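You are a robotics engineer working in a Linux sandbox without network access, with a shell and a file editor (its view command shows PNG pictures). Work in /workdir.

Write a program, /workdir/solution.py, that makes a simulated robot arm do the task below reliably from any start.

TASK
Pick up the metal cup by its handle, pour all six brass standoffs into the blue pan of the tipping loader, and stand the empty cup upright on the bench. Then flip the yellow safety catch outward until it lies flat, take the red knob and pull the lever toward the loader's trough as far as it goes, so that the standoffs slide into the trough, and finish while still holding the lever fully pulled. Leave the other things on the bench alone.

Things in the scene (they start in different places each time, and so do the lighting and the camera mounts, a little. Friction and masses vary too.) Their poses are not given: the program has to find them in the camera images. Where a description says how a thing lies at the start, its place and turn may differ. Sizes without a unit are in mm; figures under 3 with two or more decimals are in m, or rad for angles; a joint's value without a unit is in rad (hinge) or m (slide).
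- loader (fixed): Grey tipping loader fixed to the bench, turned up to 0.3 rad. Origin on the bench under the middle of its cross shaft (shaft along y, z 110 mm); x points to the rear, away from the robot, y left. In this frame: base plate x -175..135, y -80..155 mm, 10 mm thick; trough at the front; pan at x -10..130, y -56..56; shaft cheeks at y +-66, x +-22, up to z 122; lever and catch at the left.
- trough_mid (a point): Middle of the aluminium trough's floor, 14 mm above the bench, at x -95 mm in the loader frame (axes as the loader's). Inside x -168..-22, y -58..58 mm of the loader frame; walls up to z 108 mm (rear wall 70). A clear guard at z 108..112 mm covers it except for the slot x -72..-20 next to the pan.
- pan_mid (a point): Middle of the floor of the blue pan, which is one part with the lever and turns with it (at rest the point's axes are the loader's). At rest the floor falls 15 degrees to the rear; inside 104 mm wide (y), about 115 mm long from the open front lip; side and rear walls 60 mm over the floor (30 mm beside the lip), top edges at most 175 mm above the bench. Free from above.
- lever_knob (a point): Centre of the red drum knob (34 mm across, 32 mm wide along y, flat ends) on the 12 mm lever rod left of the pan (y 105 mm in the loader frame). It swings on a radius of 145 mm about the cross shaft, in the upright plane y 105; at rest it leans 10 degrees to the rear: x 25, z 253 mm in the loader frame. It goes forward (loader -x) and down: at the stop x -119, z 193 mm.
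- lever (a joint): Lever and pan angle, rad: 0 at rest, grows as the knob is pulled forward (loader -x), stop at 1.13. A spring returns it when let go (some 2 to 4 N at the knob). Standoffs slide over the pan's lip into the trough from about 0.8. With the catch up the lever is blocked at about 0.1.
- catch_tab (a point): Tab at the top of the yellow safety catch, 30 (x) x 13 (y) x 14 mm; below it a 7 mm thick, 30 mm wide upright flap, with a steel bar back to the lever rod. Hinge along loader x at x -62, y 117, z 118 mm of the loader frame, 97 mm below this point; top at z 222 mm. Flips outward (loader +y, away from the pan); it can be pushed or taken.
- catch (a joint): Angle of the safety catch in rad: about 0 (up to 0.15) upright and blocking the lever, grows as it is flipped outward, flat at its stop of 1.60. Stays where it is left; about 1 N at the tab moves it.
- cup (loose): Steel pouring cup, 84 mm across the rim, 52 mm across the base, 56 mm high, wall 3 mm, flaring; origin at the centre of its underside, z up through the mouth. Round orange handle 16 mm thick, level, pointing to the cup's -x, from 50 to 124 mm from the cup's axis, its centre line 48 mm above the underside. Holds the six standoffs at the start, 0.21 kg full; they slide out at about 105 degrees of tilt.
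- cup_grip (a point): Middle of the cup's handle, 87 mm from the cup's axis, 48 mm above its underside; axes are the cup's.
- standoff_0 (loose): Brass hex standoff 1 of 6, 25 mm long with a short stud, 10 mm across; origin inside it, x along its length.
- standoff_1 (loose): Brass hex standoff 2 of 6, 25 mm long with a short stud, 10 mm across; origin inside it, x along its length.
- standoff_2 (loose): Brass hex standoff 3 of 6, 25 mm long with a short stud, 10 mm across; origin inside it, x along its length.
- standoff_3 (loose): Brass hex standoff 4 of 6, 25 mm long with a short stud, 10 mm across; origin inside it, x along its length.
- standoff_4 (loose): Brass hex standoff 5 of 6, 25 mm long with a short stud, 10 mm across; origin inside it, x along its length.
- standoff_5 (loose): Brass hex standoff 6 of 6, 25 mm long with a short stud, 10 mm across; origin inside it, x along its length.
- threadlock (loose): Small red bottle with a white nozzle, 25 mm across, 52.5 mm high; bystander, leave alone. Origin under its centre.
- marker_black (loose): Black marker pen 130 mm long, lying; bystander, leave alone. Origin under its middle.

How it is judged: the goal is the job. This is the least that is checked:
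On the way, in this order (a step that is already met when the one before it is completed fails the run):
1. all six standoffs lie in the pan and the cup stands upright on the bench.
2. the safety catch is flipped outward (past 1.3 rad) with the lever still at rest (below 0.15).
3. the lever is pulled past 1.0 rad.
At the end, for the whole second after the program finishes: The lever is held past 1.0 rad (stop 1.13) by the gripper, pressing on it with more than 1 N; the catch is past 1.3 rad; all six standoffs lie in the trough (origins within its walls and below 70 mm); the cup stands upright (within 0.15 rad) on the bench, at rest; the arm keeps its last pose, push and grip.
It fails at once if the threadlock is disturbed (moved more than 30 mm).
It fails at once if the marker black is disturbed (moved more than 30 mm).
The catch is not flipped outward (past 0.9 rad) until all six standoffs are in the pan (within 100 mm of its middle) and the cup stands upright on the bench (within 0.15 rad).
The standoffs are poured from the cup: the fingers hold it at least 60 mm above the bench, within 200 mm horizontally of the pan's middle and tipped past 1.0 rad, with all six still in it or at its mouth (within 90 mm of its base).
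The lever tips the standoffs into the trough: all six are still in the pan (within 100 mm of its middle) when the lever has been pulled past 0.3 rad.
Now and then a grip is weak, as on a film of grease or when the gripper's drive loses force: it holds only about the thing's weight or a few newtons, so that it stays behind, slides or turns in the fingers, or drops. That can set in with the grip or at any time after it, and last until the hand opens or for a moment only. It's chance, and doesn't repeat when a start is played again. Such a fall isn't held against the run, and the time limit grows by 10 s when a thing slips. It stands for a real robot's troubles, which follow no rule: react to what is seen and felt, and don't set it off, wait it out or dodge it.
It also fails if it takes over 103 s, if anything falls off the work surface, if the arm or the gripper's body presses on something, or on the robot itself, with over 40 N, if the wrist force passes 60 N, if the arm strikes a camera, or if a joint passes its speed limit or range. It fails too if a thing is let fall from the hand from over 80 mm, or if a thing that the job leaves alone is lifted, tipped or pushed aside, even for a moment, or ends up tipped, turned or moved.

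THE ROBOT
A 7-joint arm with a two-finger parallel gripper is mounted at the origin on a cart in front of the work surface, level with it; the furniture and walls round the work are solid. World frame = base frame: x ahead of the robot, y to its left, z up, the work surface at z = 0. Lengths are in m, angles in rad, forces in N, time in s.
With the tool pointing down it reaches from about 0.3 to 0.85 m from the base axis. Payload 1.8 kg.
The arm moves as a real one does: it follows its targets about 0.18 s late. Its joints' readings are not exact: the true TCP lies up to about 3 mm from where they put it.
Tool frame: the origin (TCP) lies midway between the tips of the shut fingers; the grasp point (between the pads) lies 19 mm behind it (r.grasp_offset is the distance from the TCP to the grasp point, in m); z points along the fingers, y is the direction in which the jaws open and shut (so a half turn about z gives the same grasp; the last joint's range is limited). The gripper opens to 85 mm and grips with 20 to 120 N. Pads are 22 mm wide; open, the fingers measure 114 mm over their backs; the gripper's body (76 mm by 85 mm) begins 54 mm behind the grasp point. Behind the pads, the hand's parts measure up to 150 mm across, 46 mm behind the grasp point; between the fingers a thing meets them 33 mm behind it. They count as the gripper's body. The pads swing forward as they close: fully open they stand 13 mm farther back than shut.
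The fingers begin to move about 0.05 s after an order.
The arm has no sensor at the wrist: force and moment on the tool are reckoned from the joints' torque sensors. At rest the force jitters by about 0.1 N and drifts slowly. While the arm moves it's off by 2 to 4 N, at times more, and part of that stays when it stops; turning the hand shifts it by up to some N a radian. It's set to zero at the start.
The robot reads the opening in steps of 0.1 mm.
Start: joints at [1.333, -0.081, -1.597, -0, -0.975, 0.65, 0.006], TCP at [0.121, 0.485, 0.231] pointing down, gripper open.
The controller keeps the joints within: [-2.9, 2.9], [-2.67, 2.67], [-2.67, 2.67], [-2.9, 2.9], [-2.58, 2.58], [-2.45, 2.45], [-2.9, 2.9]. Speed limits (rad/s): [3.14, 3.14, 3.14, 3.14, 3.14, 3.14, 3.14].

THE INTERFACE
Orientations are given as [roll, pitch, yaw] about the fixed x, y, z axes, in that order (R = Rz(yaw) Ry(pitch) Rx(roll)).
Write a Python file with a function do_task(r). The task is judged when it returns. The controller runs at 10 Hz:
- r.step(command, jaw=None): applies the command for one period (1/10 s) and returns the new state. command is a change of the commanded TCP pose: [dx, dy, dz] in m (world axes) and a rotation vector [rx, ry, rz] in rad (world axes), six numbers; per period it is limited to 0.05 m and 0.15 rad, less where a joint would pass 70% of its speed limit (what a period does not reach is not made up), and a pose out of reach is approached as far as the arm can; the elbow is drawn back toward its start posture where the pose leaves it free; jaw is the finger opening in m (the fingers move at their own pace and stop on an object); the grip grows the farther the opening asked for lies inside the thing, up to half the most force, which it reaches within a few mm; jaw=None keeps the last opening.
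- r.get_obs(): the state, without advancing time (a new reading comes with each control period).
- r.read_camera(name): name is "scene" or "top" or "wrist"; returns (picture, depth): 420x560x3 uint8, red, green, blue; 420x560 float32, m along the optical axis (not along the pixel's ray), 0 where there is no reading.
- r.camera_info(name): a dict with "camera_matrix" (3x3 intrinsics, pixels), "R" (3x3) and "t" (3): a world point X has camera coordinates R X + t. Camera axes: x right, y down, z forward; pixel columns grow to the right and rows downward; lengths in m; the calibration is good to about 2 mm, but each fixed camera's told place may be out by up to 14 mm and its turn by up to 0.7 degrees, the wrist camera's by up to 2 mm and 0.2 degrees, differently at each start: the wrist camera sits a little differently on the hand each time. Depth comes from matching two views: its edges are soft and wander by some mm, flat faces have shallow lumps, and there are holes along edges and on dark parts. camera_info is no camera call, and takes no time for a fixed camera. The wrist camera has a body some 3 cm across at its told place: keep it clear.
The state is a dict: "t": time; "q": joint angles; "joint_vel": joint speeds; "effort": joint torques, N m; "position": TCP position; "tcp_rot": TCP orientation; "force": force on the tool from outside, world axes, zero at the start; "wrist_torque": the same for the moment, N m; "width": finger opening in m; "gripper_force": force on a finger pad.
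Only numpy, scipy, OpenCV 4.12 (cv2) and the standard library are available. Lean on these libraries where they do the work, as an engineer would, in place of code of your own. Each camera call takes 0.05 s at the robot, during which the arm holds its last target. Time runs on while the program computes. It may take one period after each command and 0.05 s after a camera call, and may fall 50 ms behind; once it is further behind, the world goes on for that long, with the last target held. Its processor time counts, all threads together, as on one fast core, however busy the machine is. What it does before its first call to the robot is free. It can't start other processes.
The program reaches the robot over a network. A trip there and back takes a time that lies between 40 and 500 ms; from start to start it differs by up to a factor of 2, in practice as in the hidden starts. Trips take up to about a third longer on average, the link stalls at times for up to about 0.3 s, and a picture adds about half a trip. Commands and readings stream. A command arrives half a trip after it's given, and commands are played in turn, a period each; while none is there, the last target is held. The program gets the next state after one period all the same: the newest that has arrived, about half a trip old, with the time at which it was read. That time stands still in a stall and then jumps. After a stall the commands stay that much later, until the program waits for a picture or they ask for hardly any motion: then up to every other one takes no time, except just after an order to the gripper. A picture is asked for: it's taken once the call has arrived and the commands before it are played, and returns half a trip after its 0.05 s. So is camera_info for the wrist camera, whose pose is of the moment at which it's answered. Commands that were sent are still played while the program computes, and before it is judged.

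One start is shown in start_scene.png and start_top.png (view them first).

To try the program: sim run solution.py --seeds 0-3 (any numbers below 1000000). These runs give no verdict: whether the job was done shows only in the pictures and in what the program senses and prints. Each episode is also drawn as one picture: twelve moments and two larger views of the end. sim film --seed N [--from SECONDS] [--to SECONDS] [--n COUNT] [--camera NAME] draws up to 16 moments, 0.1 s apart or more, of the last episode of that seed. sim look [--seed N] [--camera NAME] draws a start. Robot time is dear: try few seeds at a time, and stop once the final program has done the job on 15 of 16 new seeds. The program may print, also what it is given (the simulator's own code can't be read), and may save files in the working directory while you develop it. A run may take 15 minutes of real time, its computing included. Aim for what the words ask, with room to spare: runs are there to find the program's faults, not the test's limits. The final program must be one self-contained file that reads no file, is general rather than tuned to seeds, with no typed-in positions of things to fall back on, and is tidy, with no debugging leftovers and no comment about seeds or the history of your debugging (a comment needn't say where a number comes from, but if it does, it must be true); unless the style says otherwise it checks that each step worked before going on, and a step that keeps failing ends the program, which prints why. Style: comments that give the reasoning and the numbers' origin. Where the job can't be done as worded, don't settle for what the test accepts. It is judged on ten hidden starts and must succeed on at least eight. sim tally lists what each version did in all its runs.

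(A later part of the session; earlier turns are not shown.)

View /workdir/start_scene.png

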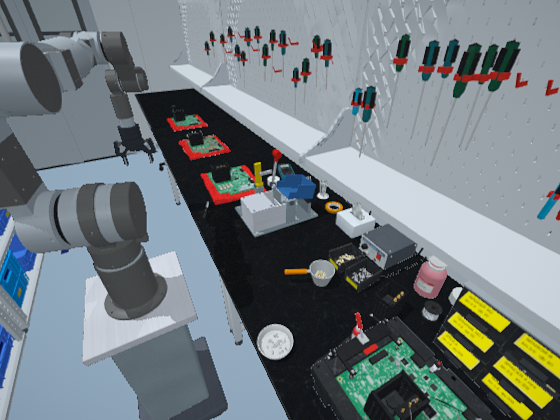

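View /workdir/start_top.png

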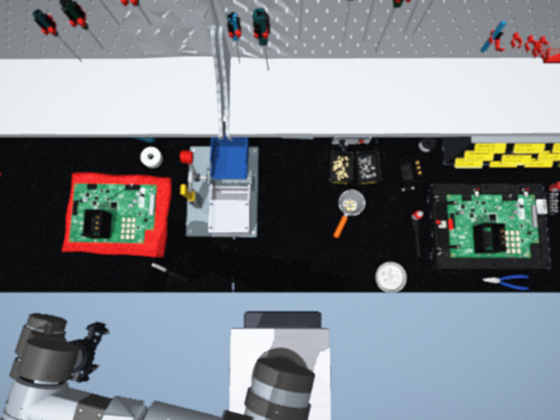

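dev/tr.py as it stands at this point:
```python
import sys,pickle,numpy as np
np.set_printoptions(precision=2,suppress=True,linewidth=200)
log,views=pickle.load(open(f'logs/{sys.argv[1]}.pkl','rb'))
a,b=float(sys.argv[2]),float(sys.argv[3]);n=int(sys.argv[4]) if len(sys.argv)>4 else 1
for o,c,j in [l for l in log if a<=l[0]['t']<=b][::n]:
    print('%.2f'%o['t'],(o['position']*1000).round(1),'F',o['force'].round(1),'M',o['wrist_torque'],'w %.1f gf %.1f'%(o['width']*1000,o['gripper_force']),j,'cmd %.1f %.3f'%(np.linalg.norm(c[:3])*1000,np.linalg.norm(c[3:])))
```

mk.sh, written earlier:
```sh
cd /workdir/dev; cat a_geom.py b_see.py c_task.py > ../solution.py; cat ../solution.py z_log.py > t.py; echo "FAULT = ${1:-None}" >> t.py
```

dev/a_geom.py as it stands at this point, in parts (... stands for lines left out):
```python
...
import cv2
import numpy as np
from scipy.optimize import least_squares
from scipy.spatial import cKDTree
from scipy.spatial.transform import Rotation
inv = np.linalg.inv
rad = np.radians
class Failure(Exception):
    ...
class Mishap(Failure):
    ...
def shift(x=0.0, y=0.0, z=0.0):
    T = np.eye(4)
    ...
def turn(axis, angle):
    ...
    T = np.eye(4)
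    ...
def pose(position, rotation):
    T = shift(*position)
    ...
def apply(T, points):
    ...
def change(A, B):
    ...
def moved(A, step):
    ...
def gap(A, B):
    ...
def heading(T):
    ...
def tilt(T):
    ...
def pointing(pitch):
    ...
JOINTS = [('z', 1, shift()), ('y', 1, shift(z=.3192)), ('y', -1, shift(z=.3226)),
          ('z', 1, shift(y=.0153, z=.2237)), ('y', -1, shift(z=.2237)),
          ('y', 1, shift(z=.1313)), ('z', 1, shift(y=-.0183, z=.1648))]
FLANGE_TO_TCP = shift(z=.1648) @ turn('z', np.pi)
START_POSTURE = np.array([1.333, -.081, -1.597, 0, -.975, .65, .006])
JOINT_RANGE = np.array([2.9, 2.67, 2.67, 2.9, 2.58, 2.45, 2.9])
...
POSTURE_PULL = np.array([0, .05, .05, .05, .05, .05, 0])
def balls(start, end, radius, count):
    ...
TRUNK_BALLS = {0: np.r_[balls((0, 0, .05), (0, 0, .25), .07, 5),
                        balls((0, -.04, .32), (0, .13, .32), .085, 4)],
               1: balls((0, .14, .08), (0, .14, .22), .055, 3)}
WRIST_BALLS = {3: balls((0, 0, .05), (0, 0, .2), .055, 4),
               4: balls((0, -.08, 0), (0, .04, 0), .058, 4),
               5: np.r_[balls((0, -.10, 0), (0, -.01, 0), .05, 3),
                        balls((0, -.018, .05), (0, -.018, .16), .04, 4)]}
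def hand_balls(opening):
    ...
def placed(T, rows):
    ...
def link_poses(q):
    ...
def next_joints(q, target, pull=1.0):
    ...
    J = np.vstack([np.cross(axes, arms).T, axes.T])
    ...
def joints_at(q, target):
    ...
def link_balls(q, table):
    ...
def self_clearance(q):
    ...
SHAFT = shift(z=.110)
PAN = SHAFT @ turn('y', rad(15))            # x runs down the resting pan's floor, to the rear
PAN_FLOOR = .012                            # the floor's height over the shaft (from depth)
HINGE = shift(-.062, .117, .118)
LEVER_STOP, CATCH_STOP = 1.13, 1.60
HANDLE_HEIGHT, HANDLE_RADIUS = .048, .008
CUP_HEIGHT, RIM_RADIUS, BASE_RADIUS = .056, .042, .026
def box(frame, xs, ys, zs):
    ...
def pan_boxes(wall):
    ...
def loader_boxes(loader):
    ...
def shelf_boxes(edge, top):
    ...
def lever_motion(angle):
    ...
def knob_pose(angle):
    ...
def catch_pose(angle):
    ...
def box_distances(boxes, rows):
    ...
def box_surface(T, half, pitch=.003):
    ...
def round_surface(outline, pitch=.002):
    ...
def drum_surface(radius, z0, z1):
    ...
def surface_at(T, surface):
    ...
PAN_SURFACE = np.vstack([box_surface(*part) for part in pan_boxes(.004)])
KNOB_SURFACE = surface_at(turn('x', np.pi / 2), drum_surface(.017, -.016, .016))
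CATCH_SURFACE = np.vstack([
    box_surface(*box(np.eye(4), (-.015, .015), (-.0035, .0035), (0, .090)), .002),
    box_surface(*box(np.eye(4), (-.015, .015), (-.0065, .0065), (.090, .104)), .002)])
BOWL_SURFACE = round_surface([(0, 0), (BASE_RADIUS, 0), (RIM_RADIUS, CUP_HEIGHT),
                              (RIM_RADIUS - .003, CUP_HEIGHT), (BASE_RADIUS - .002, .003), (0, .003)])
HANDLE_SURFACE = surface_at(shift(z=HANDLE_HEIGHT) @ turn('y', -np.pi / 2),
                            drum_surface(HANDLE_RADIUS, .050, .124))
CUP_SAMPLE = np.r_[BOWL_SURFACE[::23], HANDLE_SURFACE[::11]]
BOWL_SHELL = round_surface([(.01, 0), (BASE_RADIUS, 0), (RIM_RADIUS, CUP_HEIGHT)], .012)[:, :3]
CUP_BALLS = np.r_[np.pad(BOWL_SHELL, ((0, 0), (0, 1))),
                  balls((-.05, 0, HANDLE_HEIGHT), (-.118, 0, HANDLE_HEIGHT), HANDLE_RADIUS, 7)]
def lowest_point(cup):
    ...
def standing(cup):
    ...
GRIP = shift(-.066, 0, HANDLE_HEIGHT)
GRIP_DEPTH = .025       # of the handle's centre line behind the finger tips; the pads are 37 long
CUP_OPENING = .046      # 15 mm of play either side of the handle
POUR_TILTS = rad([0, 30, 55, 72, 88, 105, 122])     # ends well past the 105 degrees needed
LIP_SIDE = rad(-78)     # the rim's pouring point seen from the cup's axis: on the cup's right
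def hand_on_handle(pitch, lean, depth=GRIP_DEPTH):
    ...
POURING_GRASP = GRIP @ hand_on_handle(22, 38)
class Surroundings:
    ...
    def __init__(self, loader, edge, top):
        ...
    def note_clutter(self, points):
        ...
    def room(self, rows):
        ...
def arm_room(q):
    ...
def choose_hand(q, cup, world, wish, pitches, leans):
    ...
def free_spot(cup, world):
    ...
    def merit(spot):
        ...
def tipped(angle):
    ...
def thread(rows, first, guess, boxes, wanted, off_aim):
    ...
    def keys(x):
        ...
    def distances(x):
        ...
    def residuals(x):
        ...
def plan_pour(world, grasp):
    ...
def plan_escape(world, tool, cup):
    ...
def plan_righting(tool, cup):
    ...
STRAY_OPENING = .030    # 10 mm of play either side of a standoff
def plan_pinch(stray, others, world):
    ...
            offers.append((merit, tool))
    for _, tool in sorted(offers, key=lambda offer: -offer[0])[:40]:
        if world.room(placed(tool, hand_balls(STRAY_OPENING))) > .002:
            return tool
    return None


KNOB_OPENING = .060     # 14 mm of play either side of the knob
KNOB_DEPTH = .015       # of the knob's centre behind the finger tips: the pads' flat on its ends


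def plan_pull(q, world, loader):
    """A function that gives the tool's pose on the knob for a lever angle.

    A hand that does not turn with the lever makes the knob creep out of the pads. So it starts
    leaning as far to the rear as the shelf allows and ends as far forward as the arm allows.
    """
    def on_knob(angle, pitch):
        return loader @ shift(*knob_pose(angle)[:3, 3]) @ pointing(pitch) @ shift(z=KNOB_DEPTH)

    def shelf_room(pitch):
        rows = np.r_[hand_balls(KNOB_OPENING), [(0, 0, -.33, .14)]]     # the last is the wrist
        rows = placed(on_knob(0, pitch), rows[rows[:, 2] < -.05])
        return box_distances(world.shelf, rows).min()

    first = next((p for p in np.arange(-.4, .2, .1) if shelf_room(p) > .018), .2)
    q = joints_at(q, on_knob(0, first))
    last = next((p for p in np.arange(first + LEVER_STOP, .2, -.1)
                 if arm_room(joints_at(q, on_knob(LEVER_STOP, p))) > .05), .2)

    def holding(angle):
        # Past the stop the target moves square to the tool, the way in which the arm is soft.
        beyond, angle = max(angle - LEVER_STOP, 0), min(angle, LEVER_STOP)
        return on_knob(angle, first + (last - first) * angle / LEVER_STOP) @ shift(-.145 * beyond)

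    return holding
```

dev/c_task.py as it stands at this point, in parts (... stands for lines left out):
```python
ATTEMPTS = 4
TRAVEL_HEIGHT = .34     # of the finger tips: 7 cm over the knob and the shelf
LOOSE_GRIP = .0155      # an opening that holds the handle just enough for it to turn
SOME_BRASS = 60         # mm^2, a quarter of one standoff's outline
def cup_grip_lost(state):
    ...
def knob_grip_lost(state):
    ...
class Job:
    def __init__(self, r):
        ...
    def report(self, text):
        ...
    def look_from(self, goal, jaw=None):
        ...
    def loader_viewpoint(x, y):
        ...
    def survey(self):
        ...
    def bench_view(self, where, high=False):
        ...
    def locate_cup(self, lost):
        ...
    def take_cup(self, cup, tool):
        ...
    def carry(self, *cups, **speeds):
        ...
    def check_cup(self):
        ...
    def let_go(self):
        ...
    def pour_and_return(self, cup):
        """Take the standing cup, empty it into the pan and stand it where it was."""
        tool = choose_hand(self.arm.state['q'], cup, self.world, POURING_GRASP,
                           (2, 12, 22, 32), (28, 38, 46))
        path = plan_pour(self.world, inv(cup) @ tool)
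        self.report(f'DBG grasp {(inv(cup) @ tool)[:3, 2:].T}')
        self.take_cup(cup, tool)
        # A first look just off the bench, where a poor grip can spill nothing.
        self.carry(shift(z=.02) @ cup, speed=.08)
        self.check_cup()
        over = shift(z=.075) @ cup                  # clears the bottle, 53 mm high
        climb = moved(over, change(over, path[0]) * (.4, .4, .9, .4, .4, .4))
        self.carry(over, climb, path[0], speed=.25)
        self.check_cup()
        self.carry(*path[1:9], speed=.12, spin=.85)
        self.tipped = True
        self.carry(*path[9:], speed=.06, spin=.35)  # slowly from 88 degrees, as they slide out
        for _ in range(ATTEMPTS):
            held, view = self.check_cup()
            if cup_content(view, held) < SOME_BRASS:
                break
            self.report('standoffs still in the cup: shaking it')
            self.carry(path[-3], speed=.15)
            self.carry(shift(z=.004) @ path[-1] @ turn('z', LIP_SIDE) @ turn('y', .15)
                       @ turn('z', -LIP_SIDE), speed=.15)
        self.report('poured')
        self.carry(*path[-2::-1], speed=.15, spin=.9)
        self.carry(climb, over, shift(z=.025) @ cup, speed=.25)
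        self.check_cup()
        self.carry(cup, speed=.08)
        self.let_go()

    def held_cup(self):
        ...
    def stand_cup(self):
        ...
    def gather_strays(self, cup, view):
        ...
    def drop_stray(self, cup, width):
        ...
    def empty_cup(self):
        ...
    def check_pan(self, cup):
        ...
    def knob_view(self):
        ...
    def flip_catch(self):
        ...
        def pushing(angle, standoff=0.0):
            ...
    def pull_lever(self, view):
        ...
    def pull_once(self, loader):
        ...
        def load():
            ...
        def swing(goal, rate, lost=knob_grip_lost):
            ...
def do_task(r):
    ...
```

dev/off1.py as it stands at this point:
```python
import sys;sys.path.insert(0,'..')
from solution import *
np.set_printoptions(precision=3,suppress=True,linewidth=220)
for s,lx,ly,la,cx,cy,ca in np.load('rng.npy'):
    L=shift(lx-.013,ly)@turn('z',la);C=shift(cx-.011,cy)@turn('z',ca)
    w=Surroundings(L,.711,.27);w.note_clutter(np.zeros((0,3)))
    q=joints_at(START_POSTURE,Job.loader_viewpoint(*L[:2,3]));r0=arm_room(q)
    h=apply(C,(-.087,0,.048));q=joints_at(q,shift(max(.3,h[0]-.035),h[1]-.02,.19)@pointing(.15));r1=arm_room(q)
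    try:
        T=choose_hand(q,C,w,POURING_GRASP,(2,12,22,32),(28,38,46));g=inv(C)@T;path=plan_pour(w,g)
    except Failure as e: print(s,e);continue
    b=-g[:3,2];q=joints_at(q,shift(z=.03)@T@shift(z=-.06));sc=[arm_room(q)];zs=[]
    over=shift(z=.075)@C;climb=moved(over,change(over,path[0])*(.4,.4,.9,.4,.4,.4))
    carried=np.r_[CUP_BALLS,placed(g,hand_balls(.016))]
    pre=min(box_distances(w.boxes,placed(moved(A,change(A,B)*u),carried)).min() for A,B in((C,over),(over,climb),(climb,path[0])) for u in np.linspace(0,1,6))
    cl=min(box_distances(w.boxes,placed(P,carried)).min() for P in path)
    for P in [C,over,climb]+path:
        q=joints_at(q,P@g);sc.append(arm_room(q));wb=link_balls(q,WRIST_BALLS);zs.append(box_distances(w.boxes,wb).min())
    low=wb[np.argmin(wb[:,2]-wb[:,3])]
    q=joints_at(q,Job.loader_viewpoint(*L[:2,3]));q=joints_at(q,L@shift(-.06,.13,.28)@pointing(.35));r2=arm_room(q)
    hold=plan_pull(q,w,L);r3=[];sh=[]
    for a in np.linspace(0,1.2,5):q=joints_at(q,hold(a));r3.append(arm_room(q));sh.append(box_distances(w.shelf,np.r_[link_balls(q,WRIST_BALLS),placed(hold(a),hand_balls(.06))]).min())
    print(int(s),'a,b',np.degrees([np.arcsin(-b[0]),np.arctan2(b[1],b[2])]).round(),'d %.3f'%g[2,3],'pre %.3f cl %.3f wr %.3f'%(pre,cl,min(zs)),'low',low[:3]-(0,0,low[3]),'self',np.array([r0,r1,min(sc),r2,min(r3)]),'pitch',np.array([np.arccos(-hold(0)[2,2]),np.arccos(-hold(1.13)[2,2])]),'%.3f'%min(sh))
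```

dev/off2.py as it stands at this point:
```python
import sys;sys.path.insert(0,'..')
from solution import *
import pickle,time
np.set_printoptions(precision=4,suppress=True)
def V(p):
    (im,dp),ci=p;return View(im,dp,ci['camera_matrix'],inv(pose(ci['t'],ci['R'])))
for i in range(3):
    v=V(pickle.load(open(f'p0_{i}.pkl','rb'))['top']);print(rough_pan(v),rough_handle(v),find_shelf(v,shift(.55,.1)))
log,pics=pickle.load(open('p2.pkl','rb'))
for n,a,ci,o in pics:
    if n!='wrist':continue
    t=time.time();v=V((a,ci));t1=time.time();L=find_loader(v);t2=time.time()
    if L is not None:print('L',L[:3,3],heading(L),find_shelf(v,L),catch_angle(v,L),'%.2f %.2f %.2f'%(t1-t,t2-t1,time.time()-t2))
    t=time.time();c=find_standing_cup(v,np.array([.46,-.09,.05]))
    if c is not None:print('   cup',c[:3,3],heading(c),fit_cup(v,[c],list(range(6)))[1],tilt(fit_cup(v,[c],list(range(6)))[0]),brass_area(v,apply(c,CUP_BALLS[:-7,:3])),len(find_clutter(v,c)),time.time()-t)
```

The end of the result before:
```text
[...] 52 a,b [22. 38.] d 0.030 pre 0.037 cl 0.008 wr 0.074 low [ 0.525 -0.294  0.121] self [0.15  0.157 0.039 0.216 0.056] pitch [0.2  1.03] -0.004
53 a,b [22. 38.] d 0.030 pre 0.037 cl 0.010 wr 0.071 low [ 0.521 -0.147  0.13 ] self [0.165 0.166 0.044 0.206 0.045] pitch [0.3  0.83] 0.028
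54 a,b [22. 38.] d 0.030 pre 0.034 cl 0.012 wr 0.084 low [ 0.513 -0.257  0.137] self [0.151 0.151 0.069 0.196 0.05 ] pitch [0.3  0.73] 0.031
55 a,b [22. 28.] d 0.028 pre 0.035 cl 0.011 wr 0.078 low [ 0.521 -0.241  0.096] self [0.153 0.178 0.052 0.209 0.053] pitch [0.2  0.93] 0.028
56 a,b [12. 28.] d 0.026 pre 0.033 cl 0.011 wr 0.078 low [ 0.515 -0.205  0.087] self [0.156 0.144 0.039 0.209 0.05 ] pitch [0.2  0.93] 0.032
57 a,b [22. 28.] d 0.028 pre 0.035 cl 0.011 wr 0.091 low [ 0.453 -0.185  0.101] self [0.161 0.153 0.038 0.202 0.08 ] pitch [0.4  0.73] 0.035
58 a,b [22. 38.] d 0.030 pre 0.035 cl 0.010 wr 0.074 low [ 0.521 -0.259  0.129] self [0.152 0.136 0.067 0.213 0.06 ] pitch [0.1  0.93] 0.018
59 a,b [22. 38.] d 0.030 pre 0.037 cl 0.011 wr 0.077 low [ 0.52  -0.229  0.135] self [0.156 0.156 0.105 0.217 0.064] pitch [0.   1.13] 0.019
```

```bash
cd /workdir/dev; python3 - <<'E'
s=open('a_geom.py').read()
i=s.index("    def on_knob(angle, pitch):");j=s.index("    q = joints_at(q, on_knob(0, first))")
s=s[:i]+'''    def on_knob(angle, pitch):
        return (loader @ shift(*knob_pose(angle)[:3, 3]) @ pointing(pitch)
                @ shift(-forward, 0, KNOB_DEPTH))

    def shelf_room(pitch):
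        return box_distances(world.shelf, placed(on_knob(0, pitch), hand)).min()

    hand = np.r_[hand_balls(KNOB_OPENING), [(0, 0, -.33, .14)]]         # the last is the wrist
    hand[hand[:, 2] < -.05, 3] += .010                  # more margin for all but the fingers
    pitches, forward = np.arange(-.4, .35, .1), 0.0
    first = next((p for p in pitches if shelf_room(p) > .007), max(pitches, key=shelf_room))
    # Where the knob nearly touches the shelf, the pads take it a little before its centre.
    forward = np.clip(.006 - shelf_room(first), 0, .007)
'''+s[j:]
s=s.replace("KNOB_OPENING = .060     # 14 mm","KNOB_OPENING = .056     # 12 mm")
open('a_geom.py','w').write(s)
s=open('c_task.py').read()
s=s.replace("(2, 12, 22, 32), (28, 38, 46))","(-8, 2, 12, 22), (34, 38, 44))")
open('c_task.py','w').write(s)
s=open('off1.py').read()
s=s.replace("(2,12,22,32),(28,38,46)","(-8,2,12,22),(34,38,44)").replace("hand_balls(.06)","hand_balls(.056)")
s=s.replace("for s,lx","""import pickle
(im,dp),ci=pickle.load(open('p0_0.pkl','rb'))['top'];v=View(im,dp,ci['camera_matrix'],inv(pose(ci['t'],ci['R'])));P_=v.points[v.valid];P_=P_[(P_[:,1]<-.38)&(P_[:,0]>.25)&(P_[:,2]>.02)];tree=cKDTree(P_)
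for s,lx""").replace("'low',low[:3]-(0,0,low[3])","'low %.3f fixt %.3f'%(low[2]-low[3],(tree.query(wb[:,:3])[0]-wb[:,3]).min()),'hand %.3f'%w.room(placed(T,hand_balls(.046)))")
open('off1.py','w').write(s)
E
sh mk.sh;OMP_NUM_THREADS=1 python3 off1.py
```

```text
0 a,b [12. 34.] d 0.028 pre 0.026 cl 0.012 wr 0.034 low 0.112 fixt 0.165 hand 0.026 self [0.152 0.129 0.108 0.156 0.057] pitch [0.4  0.53] 0.069
1 a,b [22. 38.] d 0.030 pre 0.034 cl 0.012 wr 0.081 low 0.136 fixt 0.236 hand 0.182 self [0.169 0.199 0.073 0.196 0.049] pitch [0.4  0.73] 0.046
2 a,b [22. 34.] d 0.029 pre 0.025 cl 0.008 wr 0.032 low 0.108 fixt 0.109 hand 0.025 self [0.152 0.143 0.123 0.218 0.053] pitch [0.2  1.33] 0.002
3 a,b [22. 38.] d 0.030 pre 0.034 cl 0.011 wr 0.080 low 0.137 fixt 0.202 hand 0.121 self [0.164 0.16  0.129 0.208 0.059] pitch [0.3  0.83] 0.029
4 a,b [22. 38.] d 0.030 pre 0.037 cl 0.011 wr 0.093 low 0.136 fixt 0.110 hand 0.151 self [0.149 0.199 0.109 0.203 0.061] pitch [0.3  0.83] 0.024
5 a,b [12. 34.] d 0.028 pre 0.037 cl 0.006 wr 0.068 low 0.090 fixt 0.154 hand 0.221 self [0.159 0.162 0.037 0.217 0.06 ] pitch [0.2  0.93] 0.009
6 a,b [22. 38.] d 0.030 pre 0.034 cl 0.012 wr 0.094 low 0.146 fixt 0.244 hand 0.177 self [0.151 0.18  0.083 0.191 0.074] pitch [0.4  0.73] 0.075
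7 a,b [22. 34.] d 0.029 pre 0.035 cl 0.011 wr 0.093 low 0.125 fixt 0.147 hand 0.245 self [0.153 0.185 0.04  0.196 0.065] pitch [0.4  0.73] 0.031
8 a,b [22. 38.] d 0.030 pre 0.034 cl 0.011 wr 0.077 low 0.131 fixt 0.175 hand 0.110 self [0.156 0.164 0.115 0.196 0.051] pitch [0.4  0.73] 0.021
9 a,b [12. 38.] d 0.029 pre 0.034 cl 0.010 wr 0.073 low 0.123 fixt 0.167 hand 0.126 self [0.155 0.153 0.038 0.203 0.061] pitch [0.3  0.73] 0.023
10 a,b [22. 38.] d 0.030 pre 0.036 cl 0.011 wr 0.093 low 0.140 fixt 0.189 hand 0.222 self [0.161 0.193 0.038 0.209 0.102] pitch [0.4  0.73] 0.023
11 a,b [22. 38.] d 0.030 pre 0.037 cl 0.012 wr 0.092 low 0.140 fixt 0.180 hand 0.168 self [0.148 0.149 0.101 0.2   0.09 ] pitch [0.4  0.73] 0.044
12 a,b [22. 38.] d 0.030 pre 0.034 cl 0.012 wr 0.093 low 0.143 fixt 0.135 hand 0.161 self [0.147 0.201 0.102 0.169 0.049] pitch [0.4  0.63] 0.048
13 a,b [22. 38.] d 0.030 pre 0.035 cl 0.011 wr 0.044 low 0.134 fixt 0.190 hand 0.105 self [0.163 0.168 0.168 0.22  0.077] pitch [0.1  1.03] 0.020
14 a,b [12. 38.] d 0.029 pre 0.029 cl 0.011 wr 0.036 low 0.124 fixt 0.163 hand 0.029 self [0.155 0.146 0.199 0.208 0.057] pitch [0.2  0.83] 0.030
15 a,b [22. 38.] d 0.030 pre 0.037 cl 0.012 wr 0.092 low 0.140 fixt 0.179 hand 0.187 self [0.151 0.179 0.101 0.202 0.095] pitch [0.4  0.73] 0.037
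16 a,b [ 2. 38.] d 0.028 pre 0.034 cl 0.011 wr 0.076 low 0.129 fixt 0.215 hand 0.241 self [0.165 0.138 0.05  0.212 0.086] pitch [0.3  0.83] 0.028
17 a,b [22. 38.] d 0.030 pre 0.037 cl 0.012 wr 0.074 low 0.140 fixt 0.105 hand 0.109 self [0.144 0.163 0.084 0.184 0.057] pitch [0.4  0.73] 0.038
18 a,b [22. 38.] d 0.030 pre 0.037 cl 0.011 wr 0.077 low 0.134 fixt 0.129 hand 0.188 self [0.152 0.165 0.041 0.215 0.055] pitch [0.1  1.13] 0.017
19 a,b [22. 38.] d 0.030 pre 0.037 cl 0.011 wr 0.092 low 0.137 fixt 0.157 hand 0.220 self [0.155 0.18  0.048 0.21  0.091] pitch [0.3  0.83] 0.027
20 a,b [22. 38.] d 0.030 pre 0.034 cl 0.012 wr 0.091 low 0.143 fixt 0.094 hand 0.095 self [0.141 0.201 0.051 0.152 0.053] pitch [0.4  0.53] 0.059
21 a,b [22. 38.] d 0.030 pre 0.033 cl 0.012 wr 0.088 low 0.139 fixt 0.160 hand 0.128 self [0.152 0.149 0.112 0.179 0.057] pitch [0.4  0.63] 0.040
22 a,b [22. 38.] d 0.030 pre 0.028 cl 0.012 wr 0.034 low 0.136 fixt 0.153 hand 0.028 self [0.152 0.153 0.072 0.19  0.066] pitch [0.4  0.63] 0.025
23 a,b [ 2. 34.] d 0.027 pre 0.016 cl 0.010 wr 0.063 low 0.098 fixt 0.132 hand 0.016 self [0.151 0.139 0.052 0.199 0.053] pitch [0.3  0.73] 0.024
24 a,b [12. 38.] d 0.029 pre 0.034 cl 0.012 wr 0.087 low 0.134 fixt 0.162 hand 0.206 self [0.155 0.146 0.048 0.21  0.082] pitch [0.3  0.83] 0.021
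25 a,b [22. 38.] d 0.030 pre 0.034 cl 0.011 wr 0.086 low 0.140 fixt 0.162 hand 0.190 self [0.155 0.2   0.053 0.206 0.062] pitch [0.3  0.83] 0.024
26 a,b [22. 38.] d 0.030 pre 0.033 cl 0.012 wr 0.085 low 0.138 fixt 0.114 hand 0.116 self [0.146 0.174 0.106 0.153 0.054] pitch [0.4  0.53] 0.058
27 a,b [22. 34.] d 0.029 pre 0.034 cl 0.012 wr 0.088 low 0.124 fixt 0.144 hand 0.132 self [0.147 0.183 0.042 0.165 0.064] pitch [0.4  0.53] 0.053
28 a,b [22. 38.] d 0.030 pre 0.037 cl 0.012 wr 0.084 low 0.137 fixt 0.151 hand 0.169 self [0.155 0.172 0.138 0.213 0.075] pitch [0.2  0.93] 0.025
29 a,b [22. 34.] d 0.029 pre 0.037 cl 0.012 wr 0.092 low 0.123 fixt 0.080 hand 0.089 self [0.148 0.171 0.032 0.182 0.047] pitch [0.4  0.73] 0.031
30 a,b [22. 38.] d 0.030 pre 0.034 cl 0.012 wr 0.059 low 0.140 fixt 0.114 hand 0.063 self [0.148 0.166 0.11  0.163 0.063] pitch [0.4  0.53] 0.047
31 a,b [ 2. 38.] d 0.028 pre 0.033 cl 0.011 wr 0.081 low 0.133 fixt 0.163 hand 0.140 self [0.152 0.152 0.042 0.196 0.066] pitch [0.4  0.73] 0.031
32 a,b [12. 38.] d 0.029 pre 0.033 cl 0.011 wr 0.089 low 0.136 fixt 0.184 hand 0.067 self [0.157 0.135 0.048 0.199 0.07 ] pitch [0.4  0.73] 0.034
33 a,b [22. 38.] d 0.030 pre 0.037 cl 0.012 wr 0.093 low 0.139 fixt 0.218 hand 0.201 self [0.167 0.161 0.121 0.214 0.126] pitch [0.4  0.73] 0.032
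34 a,b [22. 38.] d 0.030 pre 0.038 cl 0.012 wr 0.089 low 0.139 fixt 0.169 hand 0.095 self [0.152 0.13  0.104 0.203 0.097] pitch [0.4  0.73] 0.033
35 a,b [22. 38.] d 0.030 pre 0.034 cl 0.011 wr 0.094 low 0.144 fixt 0.177 hand 0.190 self [0.145 0.19  0.089 0.179 0.05 ] pitch [0.4  0.73] 0.053
36 a,b [22. 38.] d 0.030 pre 0.034 cl 0.012 wr 0.093 low 0.142 fixt 0.204 hand 0.217 self [0.161 0.177 0.045 0.198 0.066] pitch [0.4  0.73] 0.043
37 a,b [12. 38.] d 0.029 pre 0.032 cl 0.011 wr 0.064 low 0.130 fixt 0.216 hand 0.147 self [0.162 0.142 0.073 0.179 0.056] pitch [0.4  0.63] 0.054
38 a,b [22. 38.] d 0.030 pre 0.033 cl 0.011 wr 0.085 low 0.139 fixt 0.247 hand 0.202 self [0.162 0.152 0.067 0.183 0.065] pitch [0.4  0.63] 0.072
39 a,b [22. 38.] d 0.030 pre 0.034 cl 0.011 wr 0.041 low 0.135 fixt 0.139 hand 0.038 self [0.153 0.133 0.127 0.209 0.048] pitch [0.2  0.93] 0.024
40 a,b [22. 38.] d 0.030 pre 0.035 cl 0.011 wr 0.094 low 0.142 fixt 0.152 hand 0.142 self [0.151 0.15  0.057 0.194 0.062] pitch [0.4  0.73] 0.029
41 a,b [12. 34.] d 0.028 pre 0.034 cl 0.011 wr 0.078 low 0.115 fixt 0.187 hand 0.294 self [0.166 0.152 0.034 0.224 0.1  ] pitch [0.1  1.03] 0.018
42 a,b [22. 38.] d 0.030 pre 0.033 cl 0.011 wr 0.077 low 0.133 fixt 0.211 hand 0.195 self [0.167 0.134 0.122 0.207 0.05 ] pitch [0.3  0.83] 0.031
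43 a,b [12. 38.] d 0.029 pre 0.031 cl 0.012 wr 0.035 low 0.130 fixt 0.045 hand 0.031 self [0.149 0.187 0.171 0.147 0.055] pitch [0.4  0.53] 0.059
44 a,b [-8. 34.] d 0.027 pre 0.027 cl 0.012 wr 0.028 low 0.097 fixt 0.205 hand 0.027 self [0.151 0.16  0.162 0.156 0.056] pitch [0.4  0.53] 0.084
45 a,b [12. 38.] d 0.029 pre 0.033 cl 0.012 wr 0.069 low 0.129 fixt 0.138 hand 0.116 self [0.149 0.152 0.071 0.17  0.049] pitch [0.4  0.63] 0.039
46 a,b [12. 38.] d 0.029 pre 0.034 cl 0.011 wr 0.077 low 0.127 fixt 0.076 hand 0.061 self [0.148 0.172 0.05  0.18  0.059] pitch [0.4  0.63] 0.018
47 a,b [12. 38.] d 0.029 pre 0.034 cl 0.012 wr 0.086 low 0.134 fixt 0.138 hand 0.165 self [0.151 0.15  0.055 0.205 0.068] pitch [0.3  0.83] 0.026
48 a,b [22. 38.] d 0.030 pre 0.031 cl 0.012 wr 0.083 low 0.135 fixt 0.221 hand 0.193 self [0.166 0.185 0.11  0.195 0.048] pitch [0.4  0.73] 0.039
49 a,b [22. 38.] d 0.030 pre 0.033 cl 0.012 wr 0.087 low 0.138 fixt 0.185 hand 0.281 self [0.158 0.209 0.061 0.191 0.048] pitch [0.4  0.73] 0.036
50 a,b [12. 38.] d 0.029 pre 0.032 cl 0.011 wr 0.067 low 0.127 fixt 0.135 hand 0.152 self [0.15  0.168 0.06  0.181 0.06 ] pitch [0.4  0.63] 0.027
51 a,b [22. 38.] d 0.030 pre 0.036 cl 0.011 wr 0.087 low 0.138 fixt 0.114 hand 0.224 self [0.149 0.206 0.063 0.203 0.051] pitch [0.3  0.83] 0.020
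52 a,b [22. 38.] d 0.030 pre 0.037 cl 0.008 wr 0.074 low 0.121 fixt 0.107 hand 0.097 self [0.15  0.157 0.039 0.216 0.055] pitch [0.3  1.03] 0.003
53 a,b [22. 38.] d 0.030 pre 0.037 cl 0.010 wr 0.071 low 0.130 fixt 0.204 hand 0.149 self [0.165 0.166 0.044 0.206 0.045] pitch [0.3  0.83] 0.028
54 a,b [22. 38.] d 0.030 pre 0.034 cl 0.012 wr 0.084 low 0.137 fixt 0.138 hand 0.151 self [0.151 0.151 0.069 0.196 0.05 ] pitch [0.3  0.73] 0.031
55 a,b [22. 34.] d 0.029 pre 0.035 cl 0.011 wr 0.078 low 0.121 fixt 0.136 hand 0.247 self [0.153 0.178 0.031 0.209 0.053] pitch [0.2  0.93] 0.028
56 a,b [ 2. 38.] d 0.028 pre 0.034 cl 0.011 wr 0.075 low 0.125 fixt 0.176 hand 0.194 self [0.156 0.144 0.051 0.209 0.067] pitch [0.3  0.83] 0.017
57 a,b [12. 38.] d 0.029 pre 0.033 cl 0.012 wr 0.090 low 0.136 fixt 0.201 hand 0.247 self [0.161 0.153 0.07  0.202 0.08 ] pitch [0.4  0.73] 0.035
58 a,b [22. 38.] d 0.030 pre 0.035 cl 0.010 wr 0.074 low 0.129 fixt 0.131 hand 0.109 self [0.152 0.136 0.067 0.213 0.06 ] pitch [0.1  0.93] 0.018
59 a,b [22. 38.] d 0.030 pre 0.037 cl 0.011 wr 0.077 low 0.135 fixt 0.154 hand 0.194 self [0.156 0.156 0.105 0.217 0.064] pitch [0.   1.13] 0.019
```

```bash
cd /workdir; cat > dev/fr.sh <<'E'
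# usage: fr.sh seed fault
cd /workdir; cat solution.py dev/z_log.py > dev/t_$1.py; echo "FAULT = $2" >> dev/t_$1.py; sim run dev/t_$1.py --seeds $1 --film > dev/out_$1.txt 2>&1
E
sh dev/fr.sh 2 "('z>.12', .0156, 99)"; sh dev/fr.sh 11 "('R[1,2]>.2', .0157, 99)"; sh dev/fr.sh 9 "('z>.12', .0159, 99)"; cat dev/out_2.txt dev/out_11.txt dev/out_9.txt
```

```text
seed 2: ran (63.82 s, 1.93 s of it while the program computed)
  peaks (forces smoothed over 0.04 s; joint_speed as a share of its limit): {'wrist_N': 19.25, 'joint_speed': 0.43}
  printed:
      3.3 s  loader at [0.638 0.071], turned -0.26
      5.1 s  DBG cup [ 0.535  -0.1239 -0.0003] yaw -0.40 tilt 0.00 content 912
      5.1 s  DBG grasp [[ 0.3746 -0.5185 -0.7687]
     [-0.0566 -0.013   0.0288]]
     10.4 s  DBG in hand 0.0014 0.012
    FAULT 11.25
     11.5 s  the grip went weak
     12.4 s  DBG held tilt 0.25 low [ 0.59   -0.065   0.1532] pads [-0.0657  0.0007  0.0475] gf 10.3 content 699
     15.3 s  DBG held tilt 0.26 low [ 0.5094 -0.2252  0.1399] pads [-0.0657  0.0007  0.0475] gf 10.3 content 584
     22.2 s  DBG cup [ 0.4838 -0.2265 -0.0001] yaw -0.41 tilt 0.00 content 1448
     22.2 s  DBG grasp [[ 0.3746 -0.5708 -0.7306]
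     [-0.0566 -0.0143  0.0297]]
     27.8 s  DBG in hand 0.0015 0.013
     30.2 s  DBG in hand 0.0003 0.007
     35.1 s  DBG in hand 0.0033 0.037
     35.1 s  poured
     40.5 s  DBG in hand 0.0004 0.004
     45.8 s  DBG cup [ 0.484  -0.2277 -0.0003] yaw -0.42 tilt 0.00 content 0
     45.8 s  the empty cup stands on the bench
     48.4 s  the pan holds 9.5 cm^3 of brass
     55.5 s  the catch lies flat (1.59 rad)
     57.9 s  DBG pitch [ 0.2853 -0.0769 -0.9553] [ 0.956  -0.2578 -0.1403]
     62.4 s  lever at 1.14 rad, pulled with 7 N DBG [-11.3817   3.0952   8.3377] [-0.0005  0.0011  0.0018]
     62.4 s  done
    /workdir/dev/logs/226153498.pkl
seed 2 drawn, picture: /workdir/pics/film_13_2.png
1 run
seed 11: ran (74.19 s, 2.62 s of it while the program computed)
  peaks (forces smoothed over 0.04 s; joint_speed as a share of its limit): {'wrist_N': 26.87, 'joint_speed': 0.44}
  printed:
      3.3 s  loader at [0.509 0.097], turned -0.31
      5.9 s  DBG cup [ 0.4323 -0.3156  0.0017] yaw -1.00 tilt 0.00 content 995
      5.9 s  DBG grasp [[ 0.3746 -0.5708 -0.7306]
     [-0.0566 -0.0143  0.0297]]
     11.6 s  DBG in hand 0.0018 0.013
     14.5 s  DBG in hand 0.0002 0.006
    FAULT 16.2333
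     16.5 s  the grip went weak
       DBG q [np.float64(0.34)]
       DBG q [np.float64(0.34), np.float64(0.34), np.float64(0.34), np.float64(0.34)]
     17.6 s  DBG held tilt 0.91 low [0.5054 0.115  0.1341] pads [-0.0681 -0.0009  0.0522] gf 7.5 content 596
       DBG q [np.float64(0.34)]
       DBG q [np.float64(0.34), np.float64(0.34), np.float64(0.34), np.float64(0.34)]
     21.8 s  DBG held tilt 0.70 low [ 0.4503 -0.1619  0.1115] pads [-0.068  -0.0008  0.0524] gf 7.3 content 646
     29.3 s  DBG cup [ 0.4353 -0.1397  0.0016] yaw -0.99 tilt 0.00 content 1134
     32.4 s  DBG grasp [[ 0.0349 -0.5589 -0.8285]
     [-0.0651 -0.014   0.0273]]
     38.2 s  DBG in hand 0.0021 0.020
     40.5 s  DBG in hand 0.0011 0.022
     45.5 s  DBG in hand 0.0009 0.015
     45.5 s  poured
     50.6 s  DBG in hand 0.0007 0.010
     56.2 s  DBG cup [ 0.4323 -0.1406  0.0009] yaw -1.01 tilt 0.00 content 0
     56.2 s  the empty cup stands on the bench
     58.4 s  the pan holds 12.0 cm^3 of brass
     65.3 s  the catch lies flat (1.58 rad)
     68.2 s  DBG pitch [-0.3711  0.118  -0.9211] [ 0.6355 -0.2021 -0.7452]
     72.8 s  lever at 1.13 rad, pulled with 9 N DBG [ 18.6041  -7.4199 -14.122 ] [ 0.0016 -0.0001 -0.002 ]
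     72.8 s  done
    /workdir/dev/logs/226364010.pkl
seed 11 drawn, picture: /workdir/pics/film_14_11.png
1 run
seed 9: ran (30.59 s, 1.92 s of it while the program computed)
  peaks (forces smoothed over 0.04 s; joint_speed as a share of its limit): {'wrist_N': 56.84, 'joint_speed': 0.4}
  printed:
      3.3 s  loader at [0.632 0.091], turned 0.16
      5.7 s  DBG cup [ 0.4917 -0.2248  0.0004] yaw 0.20 tilt 0.00 content 855
      5.7 s  DBG grasp [[ 0.2079 -0.6022 -0.7708]
     [-0.0608 -0.0151  0.0287]]
      9.6 s  the grip went weak
     10.7 s  DBG held tilt 0.02 low [ 0.51   -0.2436  0.0021] pads [-0.0653  0.0012  0.0469] gf 18.0 content 889
     16.1 s  DBG cup [ 0.491  -0.2282  0.0006] yaw 0.19 tilt 0.00 content 864
     16.1 s  DBG grasp [[ 0.2079 -0.6022 -0.7708]
     [-0.0608 -0.0151  0.0287]]
     21.2 s  DBG in hand 0.0012 0.018
    FAULT 22.1
     22.3 s  the grip went weak
       DBG q [np.float64(-0.67)]
       DBG q [np.float64(0.19), np.float64(0.19), np.float64(0.19), np.float64(-0.04)]
     23.0 s  DBG held tilt 0.95 low [ 0.4553 -0.1625  0.101 ] pads [-0.0864  0.0106  0.0477] gf 3.9 content 0
       DBG q [np.float64(0.17)]
       DBG q [np.float64(0.17), np.float64(0.17), np.float64(0.15), np.float64(0.17)]
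     25.0 s  DBG held tilt 1.25 low [ 0.4371 -0.1125  0.0888] pads [-0.0878  0.0107  0.0472] gf 1.4 content 0
     29.2 s  stopped: the hand ran into something
    /workdir/dev/logs/226424963.pkl
seed 9 drawn, picture: /workdir/pics/film_15_9.png
1 run
```

```bash
cd /workdir/dev; python3 tr.py 226424963 8.8 10.8 2;python3 tr.py 226424963 24.5 30; cd ..; sim film --seed 9 --from 22 --to 29.5 --n 16 --camera wrist;  sim film --seed 9 --from 24.5 --to 29.5 --n 8 --camera scene
```

View /workdir/pics/part_3_9.png

```text
8.88 [ 434.3 -251.4   29.3] F [-2.   0.3 -0.5] M [0.41 0.29 0.06] w 46.0 gf 0.0 None cmd 0.0 0.000
9.08 [ 435.3 -251.6   29.5] F [-3.2 -0.5 -0.4] M [0.39 0.31 0.19] w 44.6 gf 0.0 0 cmd 0.0 0.000
9.29 [ 435.8 -251.3   29.3] F [-3.5  0.1 -0.1] M [0.46 0.39 0.2 ] w 14.6 gf 58.8 0 cmd 0.0 0.000
9.48 [ 435.9 -251.4   29.2] F [-3.8 -0.1 -0.2] M [0.44 0.37 0.18] w 14.3 gf 58.5 0 cmd 0.0 0.000
9.68 [ 435.9 -251.4   29.2] F [-2.8 -0.2 -0.6] M [0.52 0.35 0.32] w 15.3 gf 18.2 None cmd 0.0 0.000
9.88 [ 434.3 -252.8   29.7] F [-1.  -0.3 -0.9] M [0.57 0.37 0.16] w 15.3 gf 18.0 None cmd 0.0 0.000
10.07 [ 434.2 -253.    30. ] F [-1.2 -0.3 -2.2] M [0.45 0.23 0.17] w 15.3 gf 18.0 None cmd 0.0 0.000
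10.28 [ 434.2 -252.8   30.4] F [-1.9  0.1 -1.9] M [0.56 0.35 0.18] w 15.3 gf 18.0 None cmd 0.0 0.000
10.48 [ 434.4 -252.7   30.8] F [-2.2 -0.2 -2.2] M [0.45 0.31 0.16] w 15.3 gf 18.0 None cmd 0.0 0.000
24.53 [ 460.9 -124.5  192.6] F [-0.4 -3.  -2.6] M [0.21 0.45 0.26] w 15.9 gf 1.7 0.0159 cmd 0.0 0.000
24.63 [ 461.3 -123.8  192.3] F [-0.1 -3.  -1.8] M [0.2  0.45 0.26] w 15.9 gf 1.2 0.0159 cmd 0.0 0.000
24.74 [ 460.7 -123.4  190.7] F [-0.3 -1.8 -1.5] M [0.25 0.54 0.17] w 15.9 gf 1.4 0.0159 cmd 0.0 0.000
25.37 [ 460.3 -123.9  189.7] F [-2.4 -1.  -1.8] M [0.26 0.54 0.18] w 15.9 gf 1.4 0.0159 cmd 4.8 0.000
25.47 [ 460.8 -123.9  189.9] F [-1.9 -2.3 -2.3] M [0.21 0.46 0.27] w 15.9 gf 1.4 0.0159 cmd 9.5 0.000
25.52 [ 461.3 -123.8  189.6] F [-1.9 -2.2 -1.6] M [0.2  0.49 0.28] w 15.9 gf 1.4 0.0159 cmd 14.3 0.001
25.66 [ 462.1 -123.3  184.9] F [-2.3 -2.2 -0.4] M [0.26 0.58 0.29] w 15.9 gf 1.3 0.0159 cmd 19.0 0.001
25.77 [ 462.6 -122.7  174.9] F [-2.9 -1.9 -0. ] M [0.25 0.59 0.34] w 15.9 gf 1.4 0.0159 cmd 14.3 0.001
25.87 [ 461.6 -123.6  159.2] F [-1.9 -1.8 -1.2] M [0.22 0.54 0.24] w 15.9 gf 1.2 0.0159 cmd 9.5 0.000
25.97 [ 460.1 -124.2  142.2] F [-2.  -1.4 -1. ] M [0.3  0.63 0.22] w 15.9 gf 1.3 0.0159 cmd 4.8 0.000
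26.07 [ 459.7 -124.8  129.6] F [-1.4 -0.1  0.8] M [0.26 0.56 0.05] w 15.9 gf 0.1 0.0159 cmd 1.3 0.000
26.07 [ 459.7 -124.8  129.6] F [-1.4 -0.1  0.8] M [0.26 0.56 0.05] w 15.9 gf 0.1 0.0159 cmd 2.5 0.000
26.27 [ 460.5 -125.1  116.9] F [-1.8 -1.5  1.1] M [0.17 0.45 0.18] w 15.9 gf 0.2 0.0159 cmd 3.8 0.000
26.37 [ 460.8 -124.7  114.9] F [-2.  -1.1  1.6] M [0.17 0.47 0.15] w 15.9 gf 0.2 0.0159 cmd 3.7 0.000
26.48 [ 461.3 -124.4  113.1] F [-1.8 -1.   0.6] M [0.1  0.35 0.14] w 15.9 gf 0.2 0.0159 cmd 2.5 0.000
26.57 [ 461.  -124.2  109.8] F [-1.4 -2.4  1. ] M [0.12 0.4  0.25] w 15.9 gf 0.1 0.0159 cmd 1.3 0.000
26.68 [ 460.5 -124.   105.9] F [-2.2 -2.6  1.6] M [0.16 0.49 0.3 ] w 15.9 gf 0.1 0.0159 cmd 0.0 0.000
26.77 [ 460.2 -124.   102.8] F [-2.3 -0.8  1.8] M [0.21 0.52 0.15] w 15.9 gf 0.1 0.0159 cmd 0.0 0.000
26.88 [ 460.2 -123.9  100.5] F [-2.  -1.4  0.8] M [0.15 0.43 0.19] w 15.9 gf 0.0 0.0159 cmd 0.0 0.000
26.98 [ 460.2 -124.    99.6] F [-3.3 -1.4  1.3] M [0.17 0.49 0.25] w 15.9 gf 0.0 0.0159 cmd 1.7 0.000
27.07 [ 460.4 -124.    99.4] F [-3.1 -1.5  2.3] M [0.2  0.55 0.24] w 15.9 gf 0.0 0.0159 cmd 3.4 0.000
27.18 [ 459.8 -123.4   98.3] F [-2.9 -2.1  1.1] M [0.13 0.44 0.27] w 15.9 gf 0.1 0.0159 cmd 5.1 0.000
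27.27 [ 458.5 -122.2   97.5] F [-2.6 -2.9  0.9] M [0.13 0.45 0.36] w 15.9 gf 0.1 0.0159 cmd 6.8 0.000
27.37 [ 455.3 -120.4   98. ] F [ 0.7 -2.6  0. ] M [0.11 0.32 0.15] w 15.9 gf 0.1 0.0159 cmd 6.7 0.000
27.48 [ 450.3 -117.7   98.4] F [ 0.6 -2.5 -1.1] M [0.07 0.28 0.15] w 15.9 gf 0.3 0.0159 cmd 6.8 0.000
27.57 [ 444.7 -114.9   98.1] F [-0.2 -2.5 -1.3] M [0.02 0.29 0.17] w 15.9 gf 0.8 0.0159 cmd 6.8 0.000
27.68 [ 439.1 -112.2   97.7] F [ 0.8 -3.  -0.5] M [-0.03  0.25  0.15] w 15.9 gf 1.3 0.0159 cmd 6.8 0.000
27.77 [ 433.5 -109.9   97.2] F [ 0.4 -2.8 -0.6] M [-0.25  0.04  0.1 ] w 15.9 gf 2.5 0.0159 cmd 6.8 0.000
27.87 [ 428.5 -108.1   96.5] F [ 0.1 -4.4  1.9] M [-0.47 -0.03  0.14] w 15.9 gf 4.3 0.0159 cmd 6.8 0.000
27.97 [ 423.  -106.7   95.5] F [-0.3 -3.9  4.4] M [-0.78 -0.23 -0.04] w 15.9 gf 6.5 0.0159 cmd 6.8 0.000
28.07 [ 414.4 -104.4   91.8] F [-1.1 -1.7  0. ] M [0.11 0.29 0.22] w 15.9 gf 0.0 0.0159 cmd 6.8 0.000
28.18 [ 405.1 -103.1   86.4] F [-0.4 -1.5 -0.5] M [0.19 0.4  0.13] w 15.9 gf 0.0 0.0159 cmd 6.8 0.000
28.27 [ 401.3 -102.4   85.3] F [-0.8 -0.3 -0.6] M [0.15 0.27 0.1 ] w 15.9 gf 0.0 0.0159 cmd 6.7 0.000
28.37 [ 395.6 -102.    83. ] F [ 0.7 -1.1  1.1] M [0.21 0.33 0.15] w 15.9 gf 0.3 0.0159 cmd 6.8 0.000
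28.47 [ 390.3 -101.9   80.4] F [ 0.3 -1.6  0.9] M [0.19 0.31 0.21] w 15.9 gf 0.2 0.0159 cmd 6.8 0.000
28.57 [ 383.5 -102.7   76.3] F [-1.1 -0.5 -0.6] M [0.14 0.28 0.1 ] w 15.9 gf 0.1 0.0159 cmd 6.7 0.000
28.67 [ 378.3 -103.3   72.9] F [-0.5 -0.9 -0.5] M [0.14 0.3  0.09] w 15.9 gf 0.0 0.0159 cmd 6.8 0.000
28.77 [ 373.7 -104.    69.5] F [-1.8  1.6  3. ] M [0.3  0.32 0.11] w 15.9 gf 1.4 0.0159 cmd 6.8 0.000
28.87 [ 371.8 -104.8   68.2] F [-3.6  4.4 12.7] M [ 0.28 -0.12  0.3 ] w 15.9 gf 6.5 0.0159 cmd 6.7 0.000
28.98 [ 369.9 -106.4   66.9] F [-8.7  9.2 23.8] M [ 0.35 -0.45  0.43] w 15.9 gf 12.5 0.0159 cmd 6.8 0.000
29.07 [ 367.9 -108.5   65.4] F [-11.3  11.9  33.7] M [ 0.29 -0.51  0.37] w 15.9 gf 17.2 0.0159 cmd 6.8 0.000
29.17 [ 365.  -110.9   62.9] F [-15.1  15.6  38.7] M [ 0.55 -0.48  0.52] w 15.9 gf 19.8 0.0159 cmd 39.8 0.025
picture: /workdir/pics/part_3_9.png
picture: /workdir/pics/part_4_9.png
```

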